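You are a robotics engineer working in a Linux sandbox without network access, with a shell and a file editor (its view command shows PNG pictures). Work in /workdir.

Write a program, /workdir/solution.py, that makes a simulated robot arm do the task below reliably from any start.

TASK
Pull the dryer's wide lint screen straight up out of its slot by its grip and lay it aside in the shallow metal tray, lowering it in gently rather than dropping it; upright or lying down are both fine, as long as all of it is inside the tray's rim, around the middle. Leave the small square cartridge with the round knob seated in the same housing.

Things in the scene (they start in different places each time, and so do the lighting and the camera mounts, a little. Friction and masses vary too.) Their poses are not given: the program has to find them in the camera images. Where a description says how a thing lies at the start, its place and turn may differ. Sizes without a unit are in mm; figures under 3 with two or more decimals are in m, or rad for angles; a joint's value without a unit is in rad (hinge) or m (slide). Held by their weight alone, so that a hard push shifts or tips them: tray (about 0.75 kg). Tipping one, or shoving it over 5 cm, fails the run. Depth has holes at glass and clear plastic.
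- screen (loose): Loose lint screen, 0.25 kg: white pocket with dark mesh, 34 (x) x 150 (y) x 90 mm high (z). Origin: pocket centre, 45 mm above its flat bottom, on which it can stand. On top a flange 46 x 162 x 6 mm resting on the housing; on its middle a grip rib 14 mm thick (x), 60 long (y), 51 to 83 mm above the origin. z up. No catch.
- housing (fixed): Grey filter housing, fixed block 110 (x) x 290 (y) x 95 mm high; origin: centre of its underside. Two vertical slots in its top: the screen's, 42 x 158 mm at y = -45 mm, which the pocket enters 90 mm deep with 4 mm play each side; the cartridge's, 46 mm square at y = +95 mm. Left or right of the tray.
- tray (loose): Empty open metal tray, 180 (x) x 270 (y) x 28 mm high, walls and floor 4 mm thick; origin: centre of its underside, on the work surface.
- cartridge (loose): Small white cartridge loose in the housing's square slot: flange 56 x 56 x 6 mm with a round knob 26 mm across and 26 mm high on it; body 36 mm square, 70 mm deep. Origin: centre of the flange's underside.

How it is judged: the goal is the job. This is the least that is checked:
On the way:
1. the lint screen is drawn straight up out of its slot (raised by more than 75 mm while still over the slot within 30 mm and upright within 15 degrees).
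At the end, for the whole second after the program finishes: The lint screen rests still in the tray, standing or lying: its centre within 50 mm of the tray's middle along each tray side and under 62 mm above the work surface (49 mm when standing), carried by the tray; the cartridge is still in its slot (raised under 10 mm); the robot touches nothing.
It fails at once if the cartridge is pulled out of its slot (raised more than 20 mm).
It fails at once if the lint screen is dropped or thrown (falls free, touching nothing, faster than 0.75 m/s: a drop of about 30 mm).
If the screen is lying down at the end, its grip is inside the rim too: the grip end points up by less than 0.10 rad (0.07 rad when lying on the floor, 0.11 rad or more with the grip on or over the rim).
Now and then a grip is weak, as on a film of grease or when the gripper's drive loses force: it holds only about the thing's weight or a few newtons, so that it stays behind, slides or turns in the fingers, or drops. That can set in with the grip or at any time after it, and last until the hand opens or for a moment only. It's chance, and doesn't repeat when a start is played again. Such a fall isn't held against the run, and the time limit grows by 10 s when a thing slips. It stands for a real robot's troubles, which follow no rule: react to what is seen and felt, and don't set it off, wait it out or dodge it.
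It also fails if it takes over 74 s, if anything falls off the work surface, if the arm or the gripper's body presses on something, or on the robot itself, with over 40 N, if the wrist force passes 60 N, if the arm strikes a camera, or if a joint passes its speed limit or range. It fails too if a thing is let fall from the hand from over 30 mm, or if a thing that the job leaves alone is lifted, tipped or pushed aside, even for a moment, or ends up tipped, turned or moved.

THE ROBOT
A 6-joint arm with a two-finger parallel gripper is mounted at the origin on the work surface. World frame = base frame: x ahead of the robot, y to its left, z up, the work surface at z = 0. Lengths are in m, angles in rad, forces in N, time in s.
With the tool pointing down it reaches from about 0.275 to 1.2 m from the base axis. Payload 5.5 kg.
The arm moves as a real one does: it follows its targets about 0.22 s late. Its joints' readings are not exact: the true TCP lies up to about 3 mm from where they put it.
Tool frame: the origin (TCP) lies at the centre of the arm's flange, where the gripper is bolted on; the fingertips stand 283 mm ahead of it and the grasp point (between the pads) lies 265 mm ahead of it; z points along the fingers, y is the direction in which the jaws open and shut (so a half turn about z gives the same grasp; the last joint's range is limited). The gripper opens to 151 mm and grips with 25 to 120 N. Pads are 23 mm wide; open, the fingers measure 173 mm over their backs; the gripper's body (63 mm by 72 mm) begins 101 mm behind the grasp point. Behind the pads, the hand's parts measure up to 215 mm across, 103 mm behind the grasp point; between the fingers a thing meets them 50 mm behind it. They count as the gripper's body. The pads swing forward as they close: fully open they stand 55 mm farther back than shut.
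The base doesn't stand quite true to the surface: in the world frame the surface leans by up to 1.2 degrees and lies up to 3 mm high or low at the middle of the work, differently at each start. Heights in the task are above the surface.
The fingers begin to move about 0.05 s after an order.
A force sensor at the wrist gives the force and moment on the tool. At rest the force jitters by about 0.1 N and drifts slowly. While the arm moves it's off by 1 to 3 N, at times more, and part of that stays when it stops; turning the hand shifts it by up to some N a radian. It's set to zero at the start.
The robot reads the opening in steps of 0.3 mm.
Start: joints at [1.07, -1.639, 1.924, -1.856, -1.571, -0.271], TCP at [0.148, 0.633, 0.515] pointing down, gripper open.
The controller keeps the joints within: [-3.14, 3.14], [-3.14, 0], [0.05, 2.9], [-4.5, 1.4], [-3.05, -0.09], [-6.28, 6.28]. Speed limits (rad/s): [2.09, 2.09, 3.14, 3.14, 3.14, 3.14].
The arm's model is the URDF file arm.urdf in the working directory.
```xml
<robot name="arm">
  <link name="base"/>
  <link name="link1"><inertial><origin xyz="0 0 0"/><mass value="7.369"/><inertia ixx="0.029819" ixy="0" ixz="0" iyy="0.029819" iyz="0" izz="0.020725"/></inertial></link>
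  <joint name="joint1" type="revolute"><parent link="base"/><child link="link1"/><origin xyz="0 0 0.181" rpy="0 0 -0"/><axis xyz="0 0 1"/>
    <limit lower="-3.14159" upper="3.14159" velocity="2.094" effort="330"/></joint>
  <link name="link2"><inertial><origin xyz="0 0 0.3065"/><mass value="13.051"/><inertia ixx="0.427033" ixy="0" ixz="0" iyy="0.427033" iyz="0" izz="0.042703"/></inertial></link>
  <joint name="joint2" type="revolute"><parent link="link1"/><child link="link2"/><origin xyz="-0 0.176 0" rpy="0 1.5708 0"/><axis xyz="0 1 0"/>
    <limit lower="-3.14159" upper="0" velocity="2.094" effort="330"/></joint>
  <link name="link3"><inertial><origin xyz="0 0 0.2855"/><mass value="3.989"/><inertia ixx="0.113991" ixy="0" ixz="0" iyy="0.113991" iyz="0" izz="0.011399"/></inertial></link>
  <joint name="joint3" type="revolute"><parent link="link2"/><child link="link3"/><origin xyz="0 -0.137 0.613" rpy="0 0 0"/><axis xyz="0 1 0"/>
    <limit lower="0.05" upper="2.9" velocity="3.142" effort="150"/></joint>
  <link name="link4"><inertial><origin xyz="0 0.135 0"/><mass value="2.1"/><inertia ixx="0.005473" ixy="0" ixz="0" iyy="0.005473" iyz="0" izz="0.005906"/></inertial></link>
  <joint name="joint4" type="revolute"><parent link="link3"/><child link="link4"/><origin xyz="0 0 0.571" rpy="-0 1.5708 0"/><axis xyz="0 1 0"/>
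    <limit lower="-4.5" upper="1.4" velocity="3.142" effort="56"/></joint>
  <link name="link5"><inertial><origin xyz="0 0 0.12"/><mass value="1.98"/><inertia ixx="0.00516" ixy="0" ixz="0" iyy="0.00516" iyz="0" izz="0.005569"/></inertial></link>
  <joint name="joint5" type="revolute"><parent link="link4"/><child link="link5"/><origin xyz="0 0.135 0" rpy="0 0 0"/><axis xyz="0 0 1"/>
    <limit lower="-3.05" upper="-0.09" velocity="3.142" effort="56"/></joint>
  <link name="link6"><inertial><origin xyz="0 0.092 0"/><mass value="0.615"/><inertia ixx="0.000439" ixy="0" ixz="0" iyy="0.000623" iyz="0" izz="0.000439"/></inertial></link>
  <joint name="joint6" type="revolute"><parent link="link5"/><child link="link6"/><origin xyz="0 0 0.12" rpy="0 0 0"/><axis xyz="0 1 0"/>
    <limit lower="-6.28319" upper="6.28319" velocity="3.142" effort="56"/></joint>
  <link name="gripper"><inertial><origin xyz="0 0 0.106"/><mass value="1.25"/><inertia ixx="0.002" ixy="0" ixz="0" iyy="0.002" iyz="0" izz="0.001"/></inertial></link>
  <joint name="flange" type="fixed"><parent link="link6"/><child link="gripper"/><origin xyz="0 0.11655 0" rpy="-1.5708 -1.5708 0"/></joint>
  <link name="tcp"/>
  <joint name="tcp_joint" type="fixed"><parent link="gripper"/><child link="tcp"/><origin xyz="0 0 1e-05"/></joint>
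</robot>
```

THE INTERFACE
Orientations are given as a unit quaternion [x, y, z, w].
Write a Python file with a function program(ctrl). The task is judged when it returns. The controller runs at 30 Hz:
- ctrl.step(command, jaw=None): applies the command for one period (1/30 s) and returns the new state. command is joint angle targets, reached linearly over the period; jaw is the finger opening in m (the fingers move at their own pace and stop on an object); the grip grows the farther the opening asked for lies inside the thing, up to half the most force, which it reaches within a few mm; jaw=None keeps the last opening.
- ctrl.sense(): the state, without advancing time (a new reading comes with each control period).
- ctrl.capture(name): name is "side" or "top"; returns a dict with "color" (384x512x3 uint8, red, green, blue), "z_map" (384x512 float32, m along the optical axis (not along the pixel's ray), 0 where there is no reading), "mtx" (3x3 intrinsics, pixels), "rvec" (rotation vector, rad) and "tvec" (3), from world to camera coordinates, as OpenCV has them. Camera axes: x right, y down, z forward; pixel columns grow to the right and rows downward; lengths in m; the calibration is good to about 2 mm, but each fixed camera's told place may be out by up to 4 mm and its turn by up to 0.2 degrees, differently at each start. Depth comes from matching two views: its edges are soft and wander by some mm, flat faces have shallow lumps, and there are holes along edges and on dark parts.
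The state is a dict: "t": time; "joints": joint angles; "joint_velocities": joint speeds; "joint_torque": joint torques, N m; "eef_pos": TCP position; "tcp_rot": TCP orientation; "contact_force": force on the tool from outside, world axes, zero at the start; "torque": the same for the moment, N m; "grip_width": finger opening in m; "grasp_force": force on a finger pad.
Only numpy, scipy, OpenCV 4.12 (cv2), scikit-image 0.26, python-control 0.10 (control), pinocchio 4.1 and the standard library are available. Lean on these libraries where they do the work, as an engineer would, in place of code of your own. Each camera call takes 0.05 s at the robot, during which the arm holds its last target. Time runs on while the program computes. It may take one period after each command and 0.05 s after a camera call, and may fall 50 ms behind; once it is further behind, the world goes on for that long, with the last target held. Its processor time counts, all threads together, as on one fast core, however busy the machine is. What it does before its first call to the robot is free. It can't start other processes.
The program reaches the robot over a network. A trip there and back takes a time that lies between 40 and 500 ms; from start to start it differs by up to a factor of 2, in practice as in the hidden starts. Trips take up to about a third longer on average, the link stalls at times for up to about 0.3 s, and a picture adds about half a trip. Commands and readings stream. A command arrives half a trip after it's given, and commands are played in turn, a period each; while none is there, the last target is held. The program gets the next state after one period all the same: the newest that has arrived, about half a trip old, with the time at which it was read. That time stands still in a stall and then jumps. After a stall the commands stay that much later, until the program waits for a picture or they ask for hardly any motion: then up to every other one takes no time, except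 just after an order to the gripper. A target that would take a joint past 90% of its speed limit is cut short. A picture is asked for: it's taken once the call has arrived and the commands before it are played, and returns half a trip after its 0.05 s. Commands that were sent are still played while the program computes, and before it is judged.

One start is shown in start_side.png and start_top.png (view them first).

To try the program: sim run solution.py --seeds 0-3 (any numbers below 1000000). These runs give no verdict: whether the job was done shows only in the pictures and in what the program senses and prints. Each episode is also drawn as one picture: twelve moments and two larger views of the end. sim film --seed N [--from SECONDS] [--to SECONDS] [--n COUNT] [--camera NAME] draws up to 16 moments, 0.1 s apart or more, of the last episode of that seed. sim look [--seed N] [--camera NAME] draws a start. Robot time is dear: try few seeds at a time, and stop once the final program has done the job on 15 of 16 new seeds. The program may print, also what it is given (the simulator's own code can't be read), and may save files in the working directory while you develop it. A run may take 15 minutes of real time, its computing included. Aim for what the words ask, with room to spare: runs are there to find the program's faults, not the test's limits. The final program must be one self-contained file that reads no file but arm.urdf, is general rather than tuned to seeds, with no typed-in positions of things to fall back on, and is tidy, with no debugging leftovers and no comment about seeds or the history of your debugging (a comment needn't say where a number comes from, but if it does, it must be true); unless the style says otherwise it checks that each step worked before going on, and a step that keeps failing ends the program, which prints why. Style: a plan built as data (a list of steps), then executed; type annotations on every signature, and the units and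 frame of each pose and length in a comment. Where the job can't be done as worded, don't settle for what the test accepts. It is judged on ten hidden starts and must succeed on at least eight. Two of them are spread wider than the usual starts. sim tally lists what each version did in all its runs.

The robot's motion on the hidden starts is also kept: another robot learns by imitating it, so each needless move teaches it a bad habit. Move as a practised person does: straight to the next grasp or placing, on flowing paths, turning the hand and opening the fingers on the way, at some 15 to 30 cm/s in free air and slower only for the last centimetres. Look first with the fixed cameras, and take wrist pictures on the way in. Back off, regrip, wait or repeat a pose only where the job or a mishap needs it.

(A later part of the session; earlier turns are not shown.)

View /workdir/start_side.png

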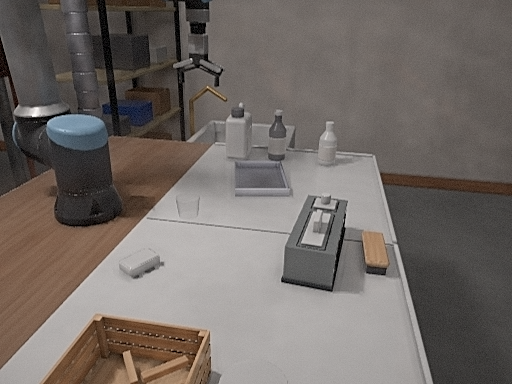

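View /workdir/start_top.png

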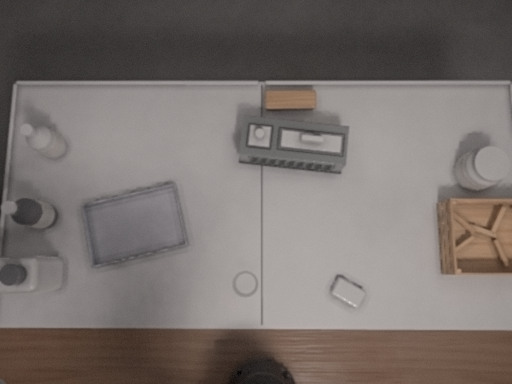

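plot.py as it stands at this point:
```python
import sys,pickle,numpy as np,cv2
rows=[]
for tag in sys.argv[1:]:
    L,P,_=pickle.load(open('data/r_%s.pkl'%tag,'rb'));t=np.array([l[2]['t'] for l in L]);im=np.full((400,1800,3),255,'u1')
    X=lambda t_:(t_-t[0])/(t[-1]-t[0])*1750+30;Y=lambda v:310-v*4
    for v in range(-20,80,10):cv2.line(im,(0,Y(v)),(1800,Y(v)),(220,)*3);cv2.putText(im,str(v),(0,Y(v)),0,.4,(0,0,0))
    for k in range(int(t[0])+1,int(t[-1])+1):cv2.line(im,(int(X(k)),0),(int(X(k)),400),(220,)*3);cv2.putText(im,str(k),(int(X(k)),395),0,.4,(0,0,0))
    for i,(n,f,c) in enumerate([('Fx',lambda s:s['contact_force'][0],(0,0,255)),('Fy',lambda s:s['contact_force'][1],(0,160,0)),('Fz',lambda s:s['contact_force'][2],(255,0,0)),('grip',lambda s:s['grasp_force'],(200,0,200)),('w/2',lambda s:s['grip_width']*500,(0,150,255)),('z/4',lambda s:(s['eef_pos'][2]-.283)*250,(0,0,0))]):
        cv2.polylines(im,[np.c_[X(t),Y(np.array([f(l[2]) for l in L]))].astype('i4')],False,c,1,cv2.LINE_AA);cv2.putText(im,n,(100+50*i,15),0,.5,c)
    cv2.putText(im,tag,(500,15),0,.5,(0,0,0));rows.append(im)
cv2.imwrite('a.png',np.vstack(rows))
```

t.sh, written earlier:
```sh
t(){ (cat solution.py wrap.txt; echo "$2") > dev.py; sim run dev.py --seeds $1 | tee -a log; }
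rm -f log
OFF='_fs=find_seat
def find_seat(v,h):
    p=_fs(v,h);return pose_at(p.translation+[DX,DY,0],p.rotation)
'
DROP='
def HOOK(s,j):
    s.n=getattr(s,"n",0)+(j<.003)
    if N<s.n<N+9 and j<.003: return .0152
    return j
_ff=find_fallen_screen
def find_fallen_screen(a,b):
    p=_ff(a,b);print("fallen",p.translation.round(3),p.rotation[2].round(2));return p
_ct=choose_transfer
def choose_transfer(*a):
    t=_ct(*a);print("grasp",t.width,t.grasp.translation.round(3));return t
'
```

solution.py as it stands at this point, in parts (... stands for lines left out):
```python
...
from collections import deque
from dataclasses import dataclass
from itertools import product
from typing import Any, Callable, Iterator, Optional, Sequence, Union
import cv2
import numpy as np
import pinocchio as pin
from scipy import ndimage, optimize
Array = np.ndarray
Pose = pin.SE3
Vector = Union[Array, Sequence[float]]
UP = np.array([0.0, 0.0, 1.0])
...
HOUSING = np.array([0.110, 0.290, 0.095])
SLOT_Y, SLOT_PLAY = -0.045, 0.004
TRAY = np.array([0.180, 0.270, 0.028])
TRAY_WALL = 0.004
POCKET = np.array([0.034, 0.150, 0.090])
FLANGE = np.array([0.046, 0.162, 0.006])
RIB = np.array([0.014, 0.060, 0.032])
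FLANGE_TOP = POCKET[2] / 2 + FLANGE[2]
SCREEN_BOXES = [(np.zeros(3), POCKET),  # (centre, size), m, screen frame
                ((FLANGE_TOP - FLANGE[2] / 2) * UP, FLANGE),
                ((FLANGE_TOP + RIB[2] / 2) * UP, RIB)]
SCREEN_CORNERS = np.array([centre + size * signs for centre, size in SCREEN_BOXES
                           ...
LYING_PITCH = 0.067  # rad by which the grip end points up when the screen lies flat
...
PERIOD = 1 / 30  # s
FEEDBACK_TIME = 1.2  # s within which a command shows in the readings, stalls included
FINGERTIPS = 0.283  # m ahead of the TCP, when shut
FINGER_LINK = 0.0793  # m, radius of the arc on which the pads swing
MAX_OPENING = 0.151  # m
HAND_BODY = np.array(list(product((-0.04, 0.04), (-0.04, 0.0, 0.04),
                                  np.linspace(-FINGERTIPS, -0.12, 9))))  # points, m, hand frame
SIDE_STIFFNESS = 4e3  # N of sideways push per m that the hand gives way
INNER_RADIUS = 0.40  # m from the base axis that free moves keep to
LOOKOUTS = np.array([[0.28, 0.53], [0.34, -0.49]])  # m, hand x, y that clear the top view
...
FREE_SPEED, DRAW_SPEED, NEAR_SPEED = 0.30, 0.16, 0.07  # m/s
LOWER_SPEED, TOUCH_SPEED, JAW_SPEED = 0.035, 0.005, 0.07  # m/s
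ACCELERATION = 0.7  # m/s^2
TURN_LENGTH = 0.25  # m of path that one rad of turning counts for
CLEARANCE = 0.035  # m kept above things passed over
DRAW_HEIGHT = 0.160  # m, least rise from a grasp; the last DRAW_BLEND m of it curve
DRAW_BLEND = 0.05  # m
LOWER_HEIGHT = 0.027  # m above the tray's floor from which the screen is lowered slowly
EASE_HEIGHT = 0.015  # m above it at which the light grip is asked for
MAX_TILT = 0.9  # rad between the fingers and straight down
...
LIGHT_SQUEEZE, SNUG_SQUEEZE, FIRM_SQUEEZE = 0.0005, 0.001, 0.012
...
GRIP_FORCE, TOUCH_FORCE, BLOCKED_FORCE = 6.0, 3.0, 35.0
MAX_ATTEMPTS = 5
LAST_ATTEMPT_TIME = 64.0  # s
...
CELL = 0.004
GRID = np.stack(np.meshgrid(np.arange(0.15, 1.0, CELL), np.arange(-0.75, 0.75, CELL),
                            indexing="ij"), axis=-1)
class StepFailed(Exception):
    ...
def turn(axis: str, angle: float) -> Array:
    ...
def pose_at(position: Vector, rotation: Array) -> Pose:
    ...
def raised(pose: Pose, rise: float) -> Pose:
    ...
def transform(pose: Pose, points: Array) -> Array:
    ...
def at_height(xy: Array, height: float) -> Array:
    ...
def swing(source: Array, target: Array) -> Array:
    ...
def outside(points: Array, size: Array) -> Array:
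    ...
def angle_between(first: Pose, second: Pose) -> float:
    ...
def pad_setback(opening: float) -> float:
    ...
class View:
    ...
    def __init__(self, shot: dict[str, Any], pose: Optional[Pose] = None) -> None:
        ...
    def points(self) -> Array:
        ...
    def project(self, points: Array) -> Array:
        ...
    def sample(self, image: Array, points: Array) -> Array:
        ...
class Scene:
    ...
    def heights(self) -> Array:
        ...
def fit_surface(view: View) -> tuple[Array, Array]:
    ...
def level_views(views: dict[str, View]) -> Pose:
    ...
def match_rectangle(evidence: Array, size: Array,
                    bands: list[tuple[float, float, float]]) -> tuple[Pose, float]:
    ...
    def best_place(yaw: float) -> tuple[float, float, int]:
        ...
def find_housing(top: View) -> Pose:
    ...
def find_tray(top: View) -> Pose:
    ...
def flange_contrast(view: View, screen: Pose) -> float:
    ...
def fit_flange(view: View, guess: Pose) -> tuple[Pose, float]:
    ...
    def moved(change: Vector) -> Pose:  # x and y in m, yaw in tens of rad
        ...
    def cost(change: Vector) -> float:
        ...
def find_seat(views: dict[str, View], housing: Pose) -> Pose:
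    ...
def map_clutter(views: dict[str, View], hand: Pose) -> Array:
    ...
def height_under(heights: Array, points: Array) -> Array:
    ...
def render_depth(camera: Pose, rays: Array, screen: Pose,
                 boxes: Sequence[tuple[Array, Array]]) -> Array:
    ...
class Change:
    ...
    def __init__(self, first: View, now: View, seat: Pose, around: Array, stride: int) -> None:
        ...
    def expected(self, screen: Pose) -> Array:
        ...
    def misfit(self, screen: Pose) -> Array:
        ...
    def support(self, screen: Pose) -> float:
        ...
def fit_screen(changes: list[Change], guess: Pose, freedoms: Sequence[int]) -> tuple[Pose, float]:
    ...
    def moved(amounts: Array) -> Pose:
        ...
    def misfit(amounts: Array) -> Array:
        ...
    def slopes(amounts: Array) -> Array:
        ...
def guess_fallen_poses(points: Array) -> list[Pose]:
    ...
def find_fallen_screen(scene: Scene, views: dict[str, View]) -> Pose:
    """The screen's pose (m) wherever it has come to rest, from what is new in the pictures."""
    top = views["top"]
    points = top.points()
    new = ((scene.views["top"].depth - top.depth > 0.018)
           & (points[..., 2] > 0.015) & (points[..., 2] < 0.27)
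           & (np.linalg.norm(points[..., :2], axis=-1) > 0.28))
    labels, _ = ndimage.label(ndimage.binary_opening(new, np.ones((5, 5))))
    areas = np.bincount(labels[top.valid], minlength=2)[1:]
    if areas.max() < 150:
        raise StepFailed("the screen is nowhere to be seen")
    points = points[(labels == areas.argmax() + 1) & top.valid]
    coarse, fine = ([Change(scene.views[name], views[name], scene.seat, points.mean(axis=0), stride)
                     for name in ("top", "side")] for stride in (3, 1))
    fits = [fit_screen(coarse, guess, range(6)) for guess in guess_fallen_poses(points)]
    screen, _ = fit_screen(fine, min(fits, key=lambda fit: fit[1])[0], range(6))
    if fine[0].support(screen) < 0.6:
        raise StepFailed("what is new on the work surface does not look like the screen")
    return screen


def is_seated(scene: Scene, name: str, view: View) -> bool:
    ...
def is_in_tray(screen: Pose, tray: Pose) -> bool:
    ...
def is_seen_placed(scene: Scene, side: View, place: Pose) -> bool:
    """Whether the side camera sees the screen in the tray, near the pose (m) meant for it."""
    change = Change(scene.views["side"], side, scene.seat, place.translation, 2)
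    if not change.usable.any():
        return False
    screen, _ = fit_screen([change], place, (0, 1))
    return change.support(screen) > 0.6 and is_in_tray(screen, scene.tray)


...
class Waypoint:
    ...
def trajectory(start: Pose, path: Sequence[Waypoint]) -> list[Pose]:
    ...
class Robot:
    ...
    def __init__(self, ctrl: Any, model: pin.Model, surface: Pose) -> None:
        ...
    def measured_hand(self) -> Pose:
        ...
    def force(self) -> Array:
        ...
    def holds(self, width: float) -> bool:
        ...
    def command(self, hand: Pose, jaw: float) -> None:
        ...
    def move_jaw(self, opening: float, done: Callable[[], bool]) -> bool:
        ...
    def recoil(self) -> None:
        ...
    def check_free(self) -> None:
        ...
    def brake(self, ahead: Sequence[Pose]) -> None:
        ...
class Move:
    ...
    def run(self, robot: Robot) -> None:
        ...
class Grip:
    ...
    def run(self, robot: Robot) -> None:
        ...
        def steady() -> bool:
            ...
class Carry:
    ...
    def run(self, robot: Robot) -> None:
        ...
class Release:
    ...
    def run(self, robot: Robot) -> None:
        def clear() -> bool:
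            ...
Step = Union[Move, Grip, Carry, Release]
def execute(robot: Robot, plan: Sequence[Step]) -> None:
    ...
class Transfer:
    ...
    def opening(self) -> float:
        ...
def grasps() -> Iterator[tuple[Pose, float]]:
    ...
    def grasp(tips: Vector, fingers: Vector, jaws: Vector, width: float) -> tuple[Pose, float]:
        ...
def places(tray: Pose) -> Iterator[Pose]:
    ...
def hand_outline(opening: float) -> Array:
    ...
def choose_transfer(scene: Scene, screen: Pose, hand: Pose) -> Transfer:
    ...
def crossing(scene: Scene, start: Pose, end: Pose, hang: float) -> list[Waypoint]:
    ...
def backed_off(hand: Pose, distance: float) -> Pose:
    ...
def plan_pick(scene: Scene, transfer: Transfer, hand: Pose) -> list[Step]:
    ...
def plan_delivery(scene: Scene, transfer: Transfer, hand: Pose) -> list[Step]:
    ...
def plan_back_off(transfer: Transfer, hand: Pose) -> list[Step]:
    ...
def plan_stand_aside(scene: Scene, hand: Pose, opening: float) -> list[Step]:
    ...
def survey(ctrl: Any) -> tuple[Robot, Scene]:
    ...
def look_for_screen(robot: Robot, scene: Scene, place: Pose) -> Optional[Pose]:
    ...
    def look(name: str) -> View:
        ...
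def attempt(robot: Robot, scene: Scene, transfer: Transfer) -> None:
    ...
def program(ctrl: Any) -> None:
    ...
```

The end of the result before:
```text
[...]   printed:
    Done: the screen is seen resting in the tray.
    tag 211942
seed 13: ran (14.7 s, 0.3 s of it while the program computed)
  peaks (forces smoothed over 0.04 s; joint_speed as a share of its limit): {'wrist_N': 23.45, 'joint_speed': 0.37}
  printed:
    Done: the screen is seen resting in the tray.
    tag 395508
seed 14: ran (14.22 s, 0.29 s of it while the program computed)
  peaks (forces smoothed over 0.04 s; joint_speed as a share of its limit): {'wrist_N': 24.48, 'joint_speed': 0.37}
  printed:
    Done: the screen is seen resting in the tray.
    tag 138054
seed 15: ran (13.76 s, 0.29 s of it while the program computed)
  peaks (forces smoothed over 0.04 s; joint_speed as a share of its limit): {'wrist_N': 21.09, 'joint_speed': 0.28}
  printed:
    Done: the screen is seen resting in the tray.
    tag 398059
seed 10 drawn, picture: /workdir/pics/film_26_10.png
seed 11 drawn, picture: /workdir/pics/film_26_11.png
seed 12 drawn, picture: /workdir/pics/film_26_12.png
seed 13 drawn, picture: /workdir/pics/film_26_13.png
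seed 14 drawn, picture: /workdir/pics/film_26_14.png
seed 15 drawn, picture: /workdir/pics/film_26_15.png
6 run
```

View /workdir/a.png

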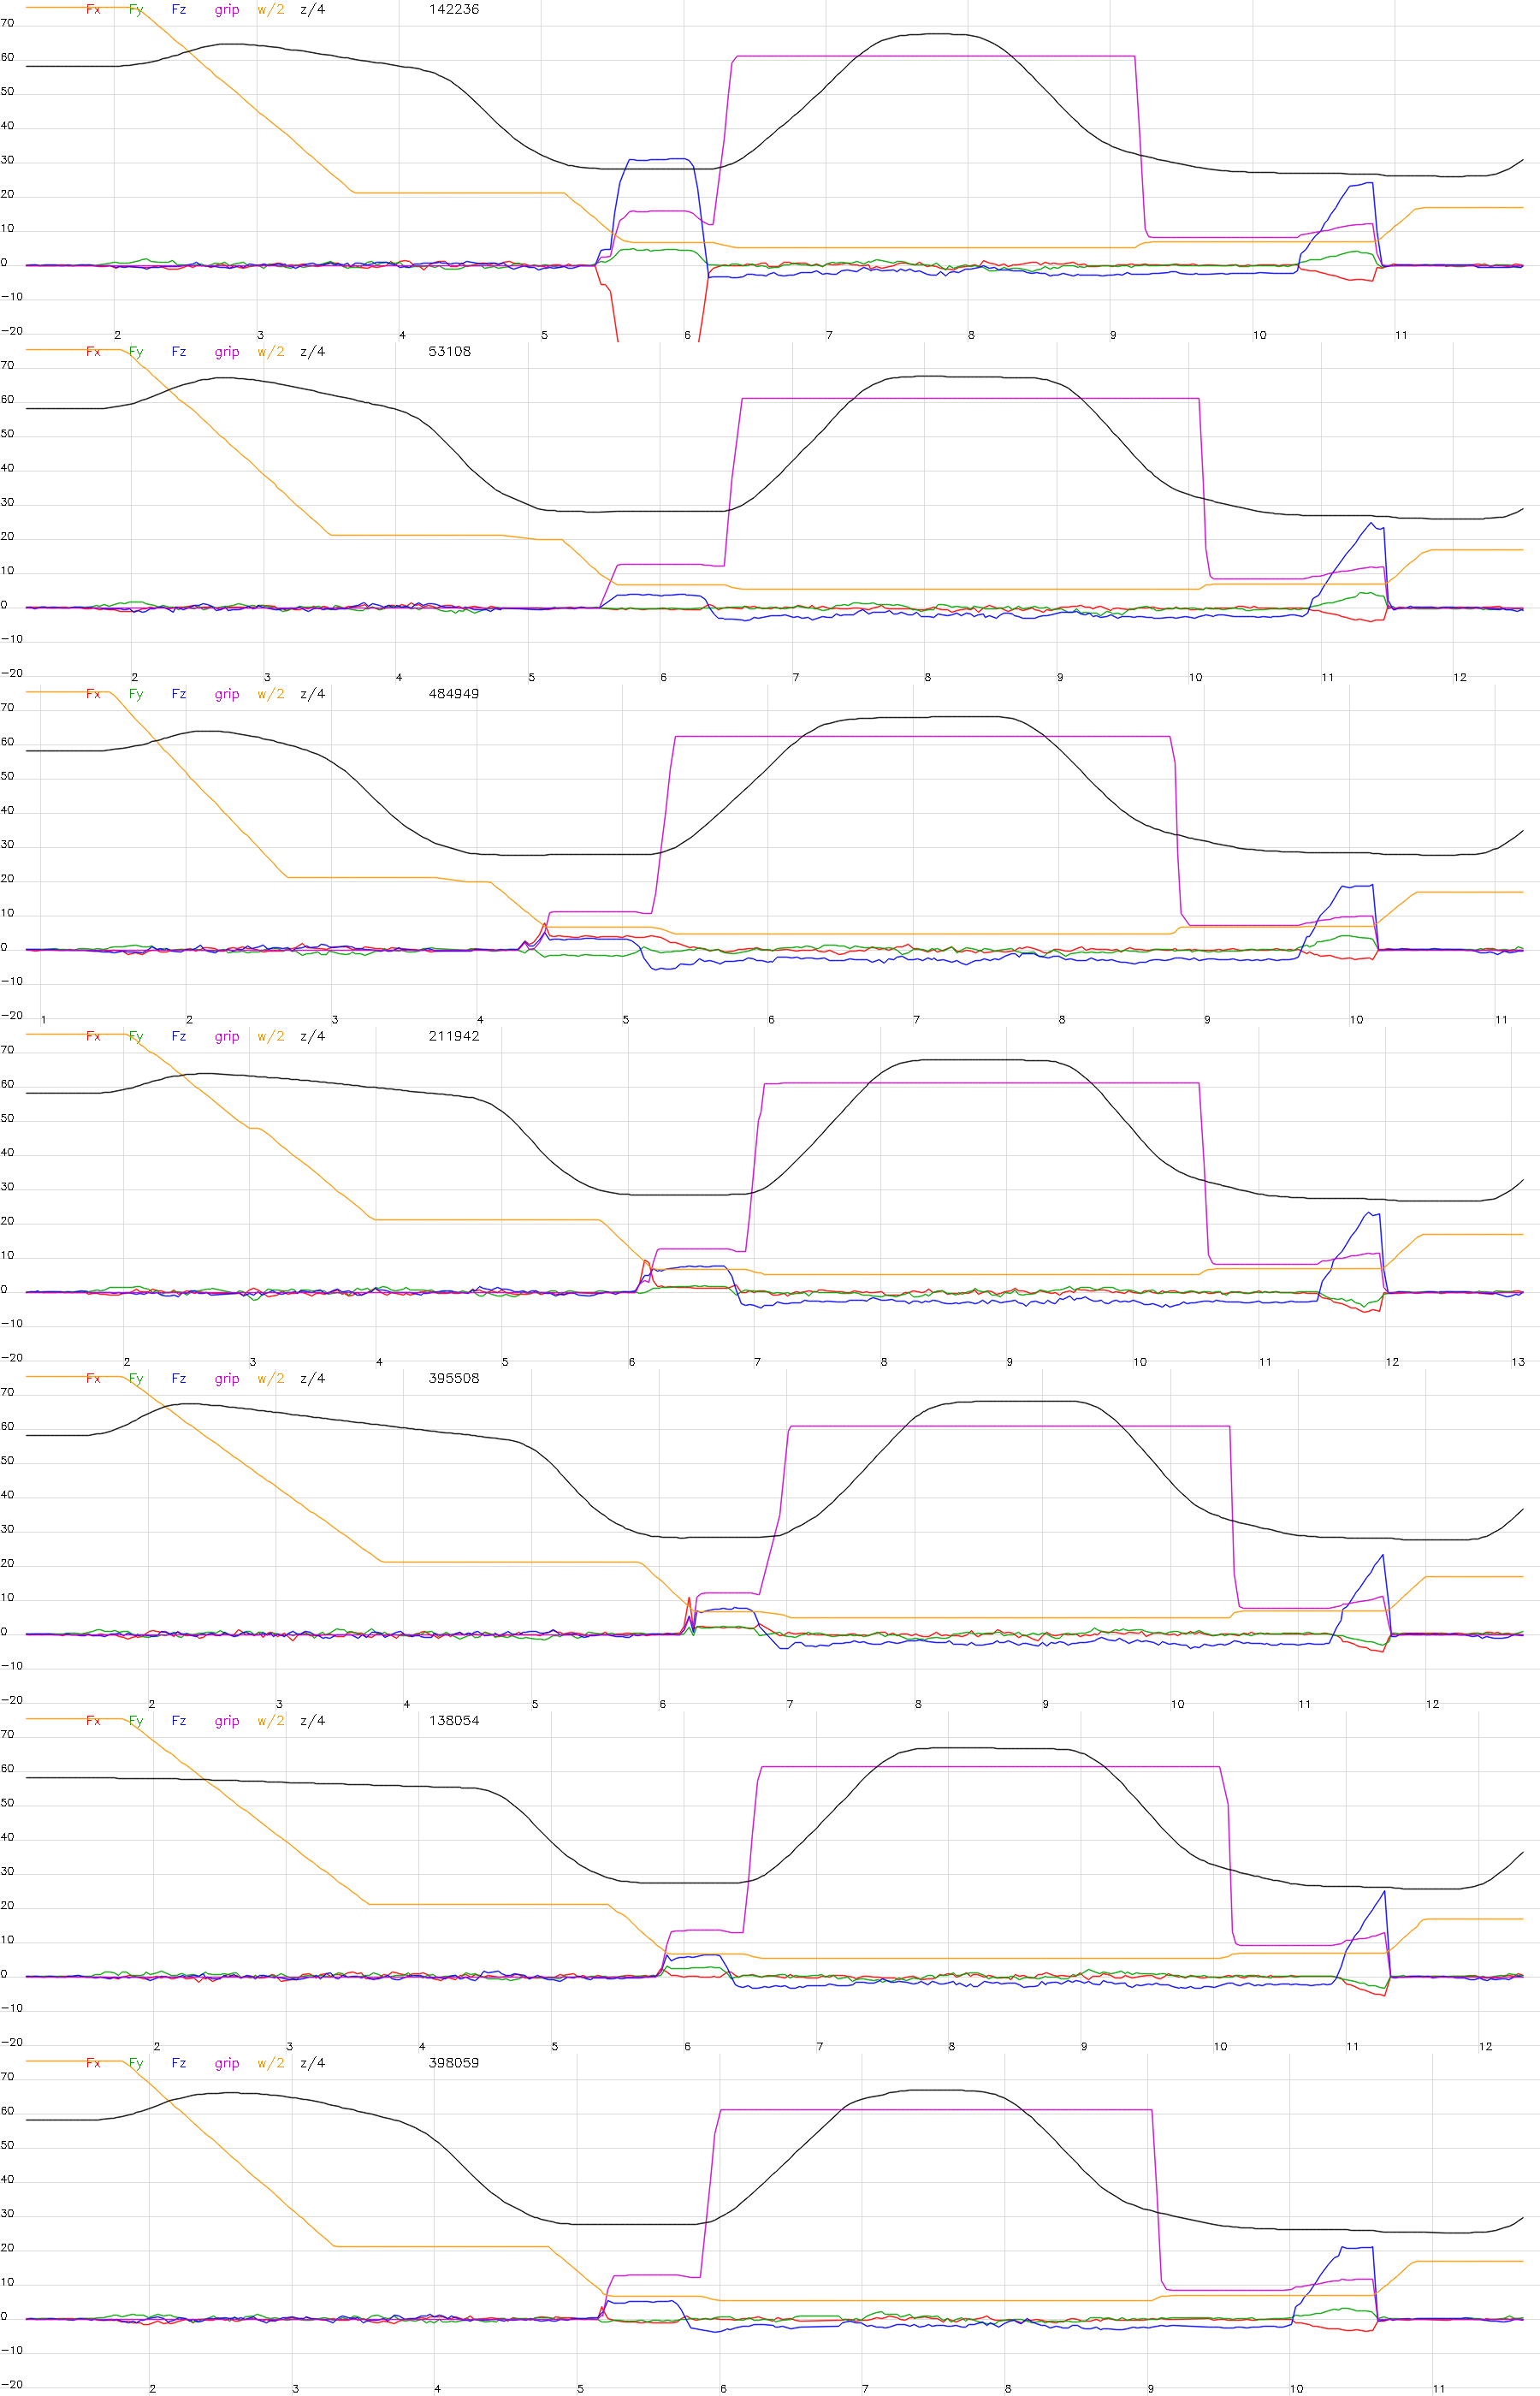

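```bash
cd /workdir; python3 - <<'E'
import pickle,glob,numpy as np,solution as S
m=S.match_rectangle;f=S.fit_flange;o=[]
S.match_rectangle=lambda *a:(r:=m(*a),o.append(round(r[1],4)))[0]
S.fit_flange=lambda *a:(r:=f(*a),o.append(round(r[1])))[0]
for p in glob.glob('data/r_*'):
    L,P,s0=pickle.load(open(p,'rb'));o.clear()
    class C:
        capture=staticmethod(dict(P[:2]).get);sense=staticmethod(lambda:s0)
    r,sc=S.survey(C);t=S.choose_transfer(sc,sc.seat,r.hand)
    ch=S.Change(sc.views['side'],S.View(P[-1][1],sc.views['side'].pose),sc.seat,t.place.translation,2);q,_=S.fit_screen([ch],t.place,(0,1))
    print(p,o,'support %.2f'%ch.support(q),(sc.tray.actInv(q).translation*1e3).round(),'firm',sum(l[1]<.003 for l in L),sc.seat.translation.round(2),sc.tray.translation.round(2))
E
. t.sh
t 10 "$DROP
N=84"
t 13 "$DROP
N=30"
python3 plot.py $(awk '/tag/{print $2}' log)
```

View /workdir/a.png

```text
data/r_455423.pkl [0.9166, 41, 29, 74, 0.0077] support 0.37 [ 0.  0. 49.] firm 71 [ 0.6  -0.34  0.05] [0.47 0.15 0.  ]
data/r_395508.pkl [0.9099, 41, 26, 57, 0.0089] support 0.98 [-6.  5. 49.] firm 97 [ 0.46 -0.28  0.05] [0.61 0.16 0.  ]
data/r_385608.pkl [0.9304, 44, 28, 67, 0.0081] support 0.65 [32. 16. 49.] firm 64 [ 0.45 -0.18  0.05] [0.56 0.21 0.  ]
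data/r_138054.pkl [0.9379, 40, 22, 65, 0.0086] support 1.00 [-5. -2. 49.] firm 101 [ 0.46 -0.18  0.05] [0.5  0.32 0.  ]
data/r_484949.pkl [0.9277, 44, 24, 27, 0.0089] support 0.97 [ 3. -5. 49.] firm 99 [0.38 0.25 0.05] [ 0.45 -0.23  0.  ]
data/r_398059.pkl [0.899, 42, 25, 46, 0.0083] support 0.98 [-1. -4. 49.] firm 82 [0.57 0.16 0.05] [ 0.53 -0.15  0.  ]
data/r_142236.pkl [0.9041, 42, 25, 46, 0.0083] support 0.98 [-1. -6. 49.] firm 80 [0.49 0.08 0.05] [ 0.54 -0.2   0.  ]
data/r_211942.pkl [0.9286, 50, 28, 51, 0.0085] support 0.99 [-8.  4. 49.] firm 100 [ 0.45 -0.17  0.05] [0.51 0.32 0.  ]
data/r_53108.pkl [0.929, 38, 22, 40, 0.0094] support 0.96 [ 1.  1. 49.] firm 100 [0.6  0.14 0.05] [ 0.63 -0.35  0.  ]
data/r_253419.pkl [0.9083, 49, 30, 45, 0.0088] support 0.97 [ 1.  1. 49.] firm 159 [0.64 0.05 0.05] [ 0.51 -0.29  0.  ]
data/r_351331.pkl [0.9124, 42, 25, 29, 0.0093] support 0.97 [-2.  5. 49.] firm 126 [0.46 0.27 0.05] [ 0.63 -0.27  0.  ]
data/r_324933.pkl [0.8984, 45, 30, 62, 0.0087] support 0.98 [-5.  0. 49.] firm 207 [ 0.57 -0.3   0.05] [0.55 0.34 0.  ]
seed 10: ran (27.64 s, 0.76 s of it while the program computed)
  peaks (forces smoothed over 0.04 s; joint_speed as a share of its limit): {'wrist_N': 19.46, 'joint_speed': 0.27}
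  printed:
    grasp 0.014 [0.    0.    0.061]
    Mishap at 9.9 s in the step to draw the screen up and lower it into the tray: the screen slipped out of the fingers.
    fallen [ 0.631 -0.3    0.047] [ 0.03 -0.02  1.  ]
    grasp 0.014 [0.    0.    0.061]
    Done: the screen is seen resting in the tray.
    tag 53108
seed 10 drawn, picture: /workdir/pics/film_27_10.png
1 run
seed 13: ran (27.18 s, 0.72 s of it while the program computed)
  peaks (forces smoothed over 0.04 s; joint_speed as a share of its limit): {'wrist_N': 8.69, 'joint_speed': 0.37}
  printed:
    grasp 0.014 [0.    0.    0.061]
    Mishap at 8.7 s in the step to draw the screen up and lower it into the tray: the screen slipped out of the fingers.
    fallen [ 0.608 -0.181  0.018] [-1.    0.03  0.08]
    grasp 0.06 [0.016 0.    0.07 ]
    Done: the screen is seen resting in the tray.
    tag 395508
seed 13 drawn, picture: /workdir/pics/film_28_13.png
1 run
```

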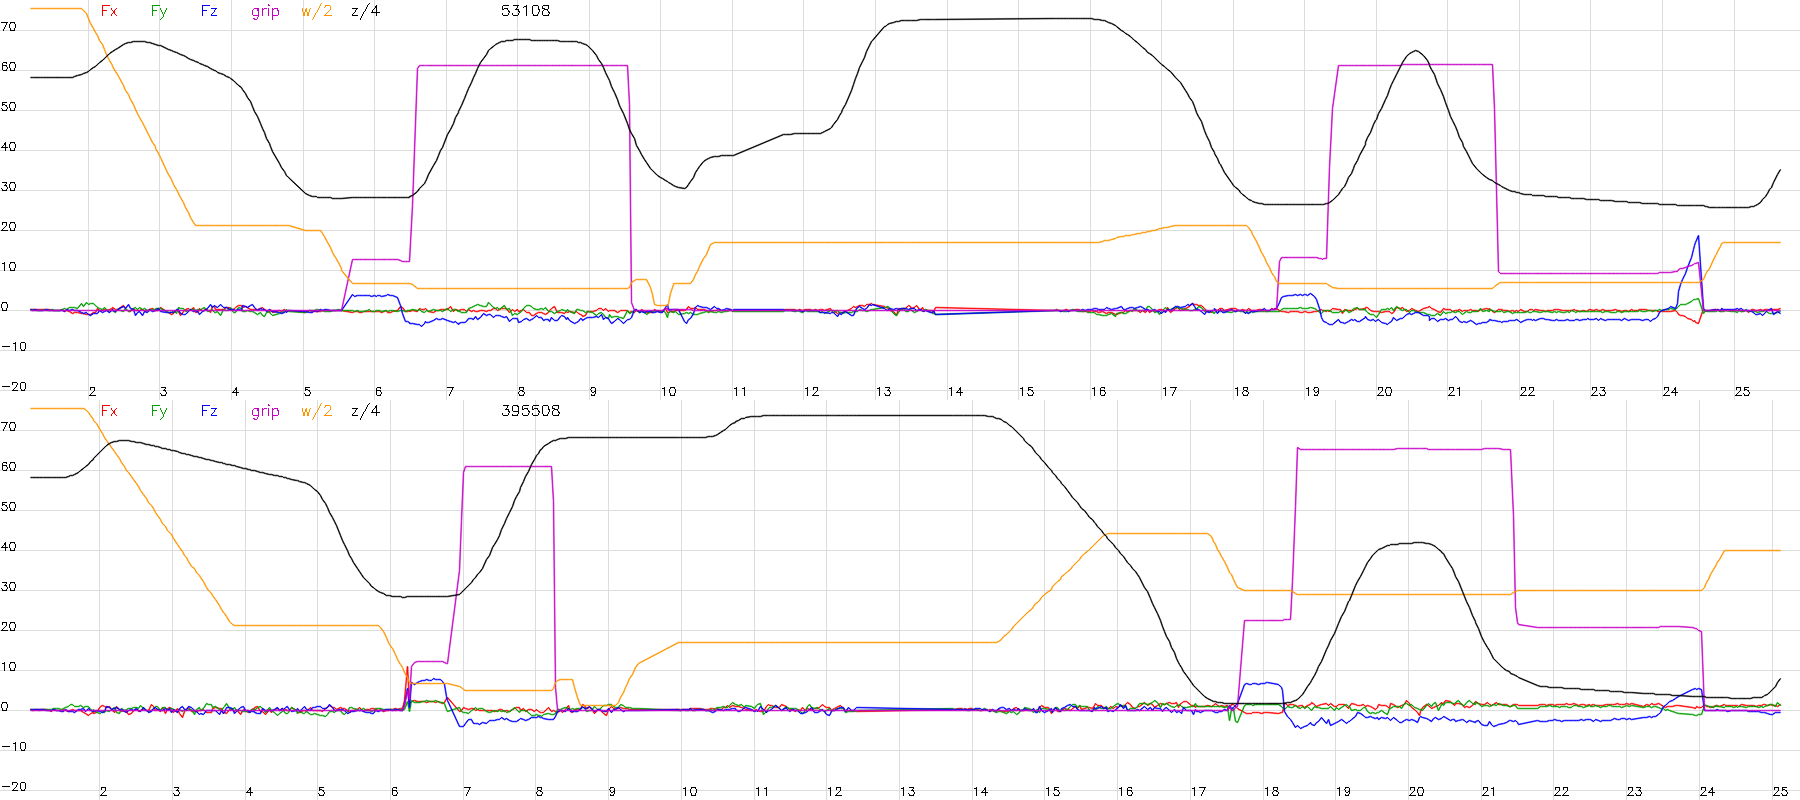

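```bash
cd /workdir; sed -i 's/return change.support(screen) > 0.6 and/return change.support(screen) > 0.85 and/' solution.py; grep -n 'support(screen)' solution.py; sim run solution.py --seeds 100-107 | tee log1
```

```text
426:    if fine[0].support(screen) < 0.6:
455:    return change.support(screen) > 0.85 and is_in_tray(screen, scene.tray)
seed 100: ran (14.0 s, 0.29 s of it while the program computed)
  peaks (forces smoothed over 0.04 s; joint_speed as a share of its limit): {'wrist_N': 21.82, 'joint_speed': 0.28}
  printed:
    Done: the screen is seen resting in the tray.
seed 101: ran (15.05 s, 0.29 s of it while the program computed)
  peaks (forces smoothed over 0.04 s; joint_speed as a share of its limit): {'wrist_N': 22.75, 'joint_speed': 0.34}
  printed:
    Done: the screen is seen resting in the tray.
seed 102: ran (13.24 s, 0.32 s of it while the program computed)
  peaks (forces smoothed over 0.04 s; joint_speed as a share of its limit): {'wrist_N': 20.07, 'joint_speed': 0.31}
  printed:
    Done: the screen is seen resting in the tray.
seed 103: ran (16.97 s, 0.29 s of it while the program computed)
  peaks (forces smoothed over 0.04 s; joint_speed as a share of its limit): {'wrist_N': 29.58, 'joint_speed': 0.34}
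  printed:
    Done: the screen is seen resting in the tray.
seed 104: ran (12.96 s, 0.31 s of it while the program computed)
  peaks (forces smoothed over 0.04 s; joint_speed as a share of its limit): {'wrist_N': 22.3, 'joint_speed': 0.29}
  printed:
    Done: the screen is seen resting in the tray.
seed 105: ran (14.6 s, 0.32 s of it while the program computed)
  peaks (forces smoothed over 0.04 s; joint_speed as a share of its limit): {'wrist_N': 21.55, 'joint_speed': 0.27}
  printed:
    Done: the screen is seen resting in the tray.
seed 106: ran (14.74 s, 0.27 s of it while the program computed)
  peaks (forces smoothed over 0.04 s; joint_speed as a share of its limit): {'wrist_N': 27.85, 'joint_speed': 0.38}
  printed:
    Done: the screen is seen resting in the tray.
seed 107: ran (14.87 s, 0.3 s of it while the program computed)
  peaks (forces smoothed over 0.04 s; joint_speed as a share of its limit): {'wrist_N': 24.84, 'joint_speed': 0.29}
  printed:
    Done: the screen is seen resting in the tray.
seed 100 drawn, picture: /workdir/pics/film_36_100.png
seed 101 drawn, picture: /workdir/pics/film_36_101.png
seed 102 drawn, picture: /workdir/pics/film_36_102.png
seed 103 drawn, picture: /workdir/pics/film_36_103.png
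seed 104 drawn, picture: /workdir/pics/film_36_104.png
seed 105 drawn, picture: /workdir/pics/film_36_105.png
seed 106 drawn, picture: /workdir/pics/film_36_106.png
seed 107 drawn, picture: /workdir/pics/film_36_107.png
8 run
```

```bash
cd /workdir; ls pics | grep -q '_108.png' || sim run solution.py --seeds 108-115 | tee log2; sim tally; python3 - <<'E'
import cv2,glob,numpy as np
I=[cv2.imread(sorted(glob.glob('pics/film_*_%d.png'%s))[-1])[675:,600:] for s in range(100,116)]
cv2.imwrite('a.png',np.vstack([np.hstack([i[40:,60:540] for i in I[k:k+4]]) for k in range(0,16,4)]))
E
```

View /workdir/a.png

```text
seed 108: ran (13.0 s, 0.3 s of it while the program computed)
  peaks (forces smoothed over 0.04 s; joint_speed as a share of its limit): {'wrist_N': 18.94, 'joint_speed': 0.34}
  printed:
    Done: the screen is seen resting in the tray.
seed 109: ran (15.66 s, 0.32 s of it while the program computed)
  peaks (forces smoothed over 0.04 s; joint_speed as a share of its limit): {'wrist_N': 29.69, 'joint_speed': 0.33}
  printed:
    Done: the screen is seen resting in the tray.
seed 110: ran (14.76 s, 0.32 s of it while the program computed)
  peaks (forces smoothed over 0.04 s; joint_speed as a share of its limit): {'wrist_N': 29.02, 'joint_speed': 0.34}
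  printed:
    Done: the screen is seen resting in the tray.
seed 111: ran (13.26 s, 0.33 s of it while the program computed)
  peaks (forces smoothed over 0.04 s; joint_speed as a share of its limit): {'wrist_N': 24.54, 'joint_speed': 0.27}
  printed:
    Done: the screen is seen resting in the tray.
seed 112: ran (13.27 s, 0.3 s of it while the program computed)
  peaks (forces smoothed over 0.04 s; joint_speed as a share of its limit): {'wrist_N': 22.47, 'joint_speed': 0.32}
  printed:
    Done: the screen is seen resting in the tray.
seed 113: ran (14.07 s, 0.31 s of it while the program computed)
  peaks (forces smoothed over 0.04 s; joint_speed as a share of its limit): {'wrist_N': 24.07, 'joint_speed': 0.29}
  printed:
    Done: the screen is seen resting in the tray.
seed 114: ran (14.81 s, 0.3 s of it while the program computed)
  peaks (forces smoothed over 0.04 s; joint_speed as a share of its limit): {'wrist_N': 19.73, 'joint_speed': 0.37}
  printed:
    Done: the screen is seen resting in the tray.
seed 115: ran (14.97 s, 0.29 s of it while the program computed)
  peaks (forces smoothed over 0.04 s; joint_speed as a share of its limit): {'wrist_N': 22.09, 'joint_speed': 0.34}
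  printed:
    Done: the screen is seen resting in the tray.
seed 108 drawn, picture: /workdir/pics/film_44_108.png
seed 109 drawn, picture: /workdir/pics/film_44_109.png
seed 110 drawn, picture: /workdir/pics/film_44_110.png
seed 111 drawn, picture: /workdir/pics/film_44_111.png
seed 112 drawn, picture: /workdir/pics/film_44_112.png
seed 113 drawn, picture: /workdir/pics/film_44_113.png
seed 114 drawn, picture: /workdir/pics/film_44_114.png
seed 115 drawn, picture: /workdir/pics/film_44_115.png
8 run
versions 1-4: 12 runs
version 5, dev.py: 1 runs, on seeds 4; peak wrist force 28 N, highest fall 0 mm, largest shift of a thing to be left alone 0 mm
version 6, dev.py: 1 runs, on seeds 1; peak wrist force 26 N, highest fall 23 mm, largest shift of a thing to be left alone 0 mm
version 7, dev.py: 1 runs, on seeds 5; peak wrist force 26 N, highest fall 103 mm, largest shift of a thing to be left alone 0 mm
version 8, dev.py: 1 runs, on seeds 2; peak wrist force 45 N, highest fall 0 mm, largest shift of a thing to be left alone 0 mm
version 9, dev.py: 1 runs, on seeds 0; peak wrist force 21 N, highest fall 50 mm, largest shift of a thing to be left alone 0 mm
version 10, dev.py: 1 runs, on seeds 3; peak wrist force 13 N, highest fall 48 mm, largest shift of a thing to be left alone 0 mm
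version 11, dev.py: 1 runs, on seeds 1; peak wrist force 27 N, highest fall 28 mm, largest shift of a thing to be left alone 0 mm
version 12, dev.py: 1 runs, on seeds 2; peak wrist force 44 N, highest fall 0 mm, largest shift of a thing to be left alone 0 mm
version 13, dev.py: 6 runs, on seeds 10-15; peak wrist force 24 N, highest fall 0 mm, largest shift of a thing to be left alone 0 mm
version 14, dev.py: 1 runs, on seeds 10; peak wrist force 20 N, highest fall 38 mm, largest shift of a thing to be left alone 0 mm
version 15, dev.py: 1 runs, on seeds 13; peak wrist force 9 N, highest fall 38 mm, largest shift of a thing to be left alone 0 mm
version 16, solution.py as it stands: 16 runs, on seeds 100-115; peak wrist force 30 N, highest fall 0 mm, largest shift of a thing to be left alone 0 mm
```

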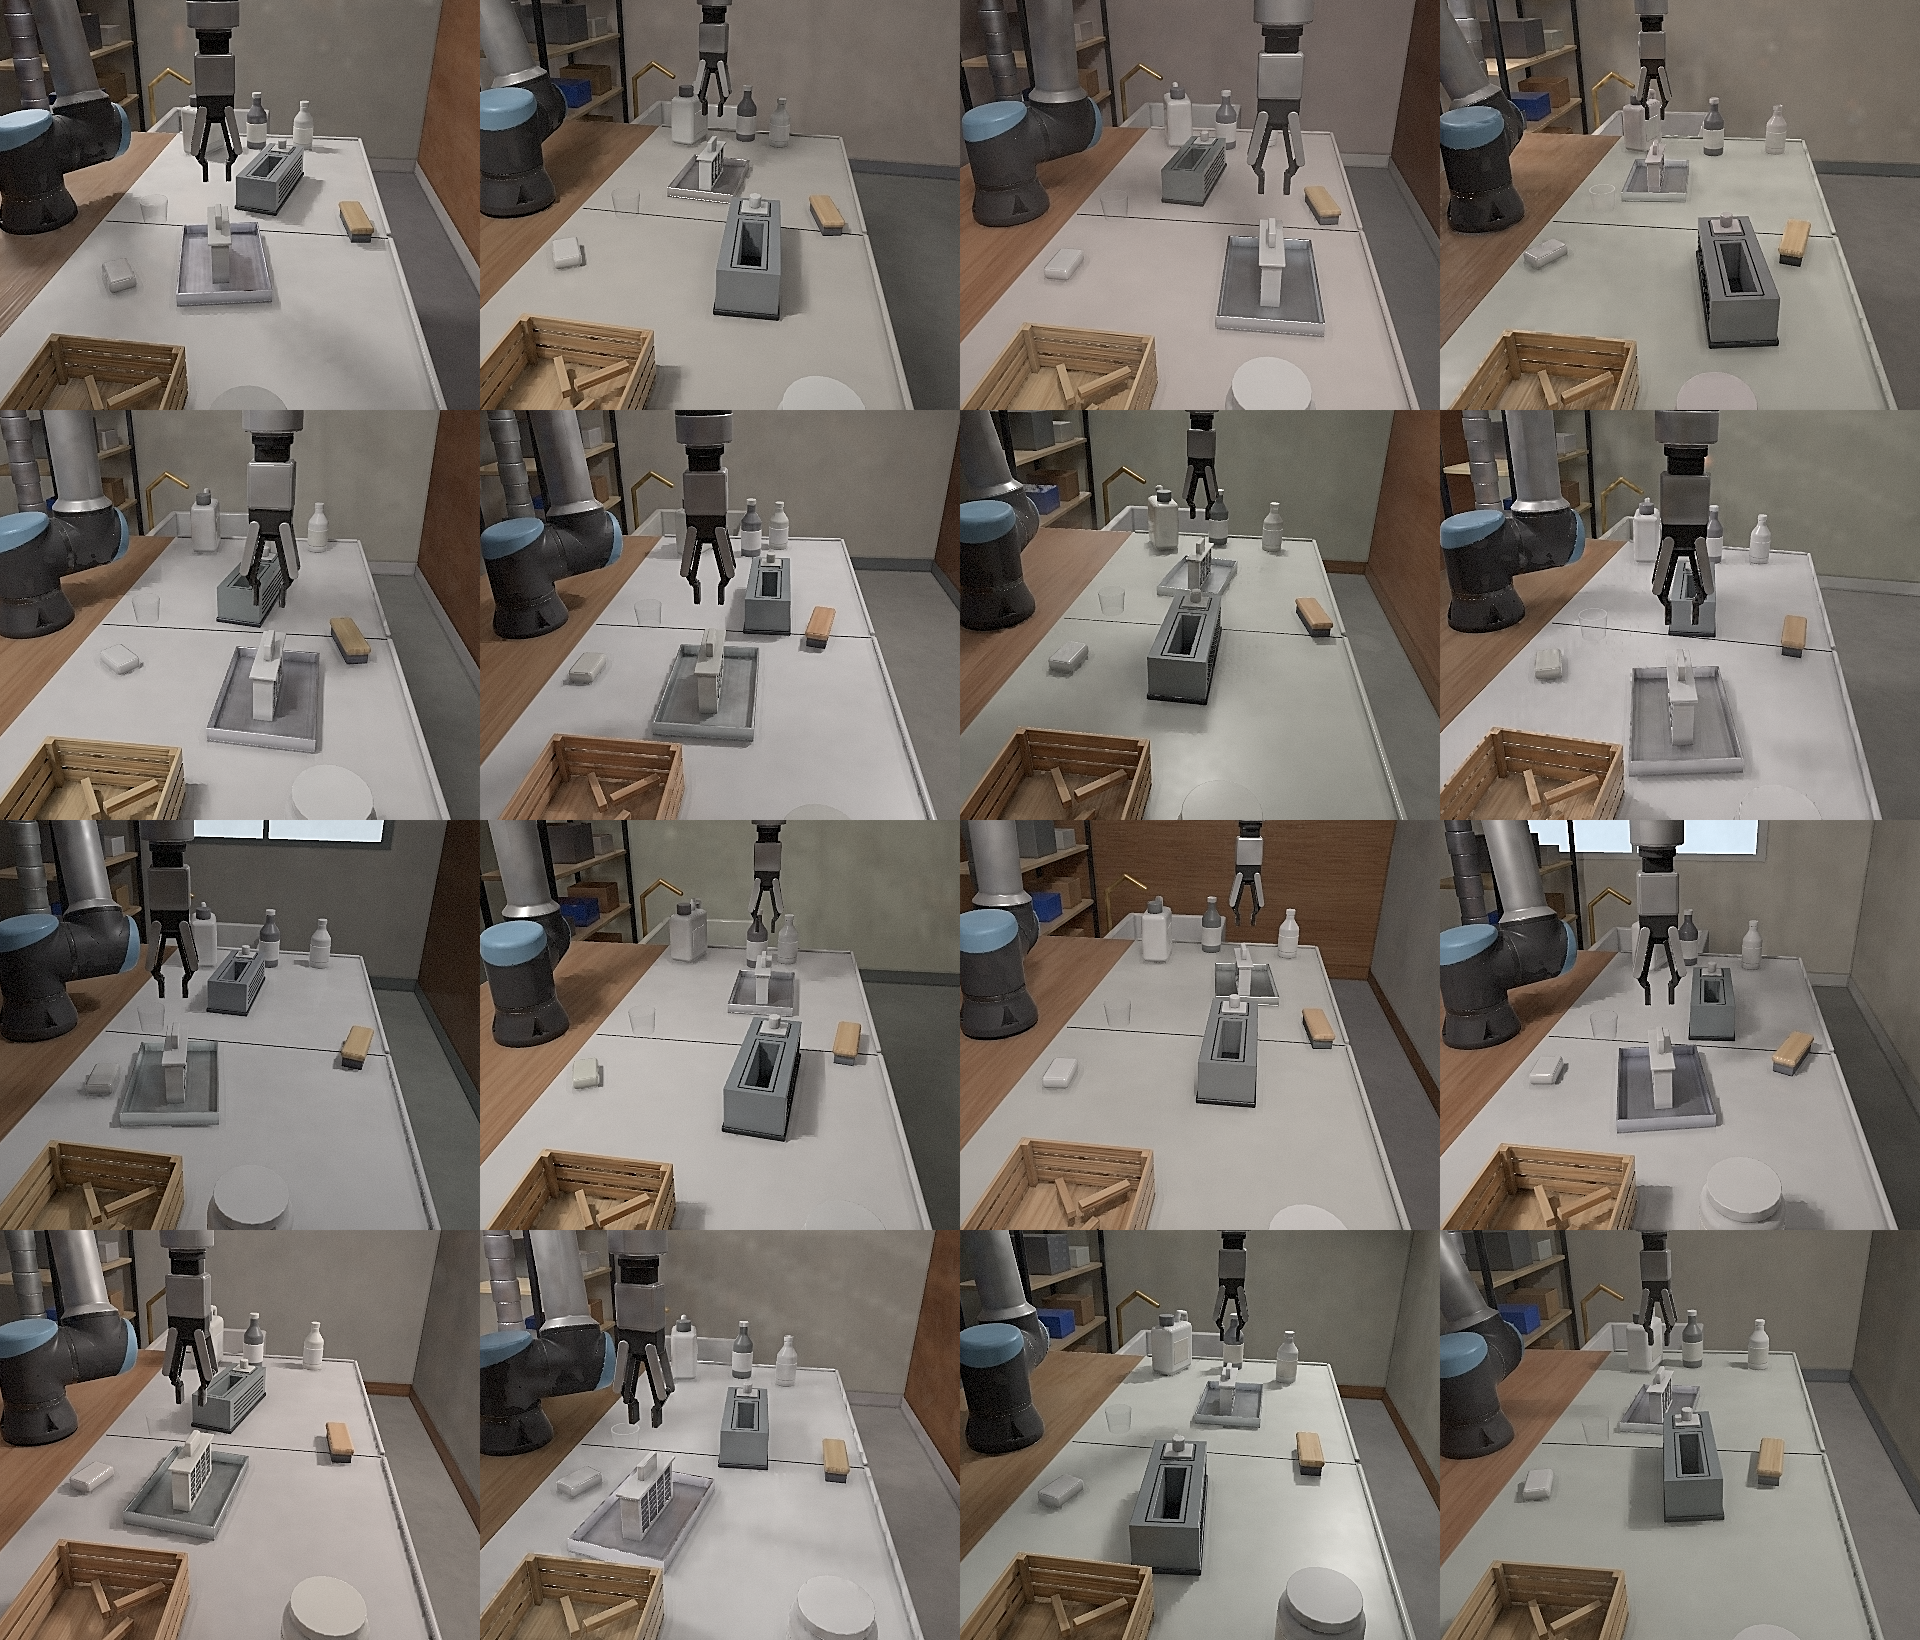

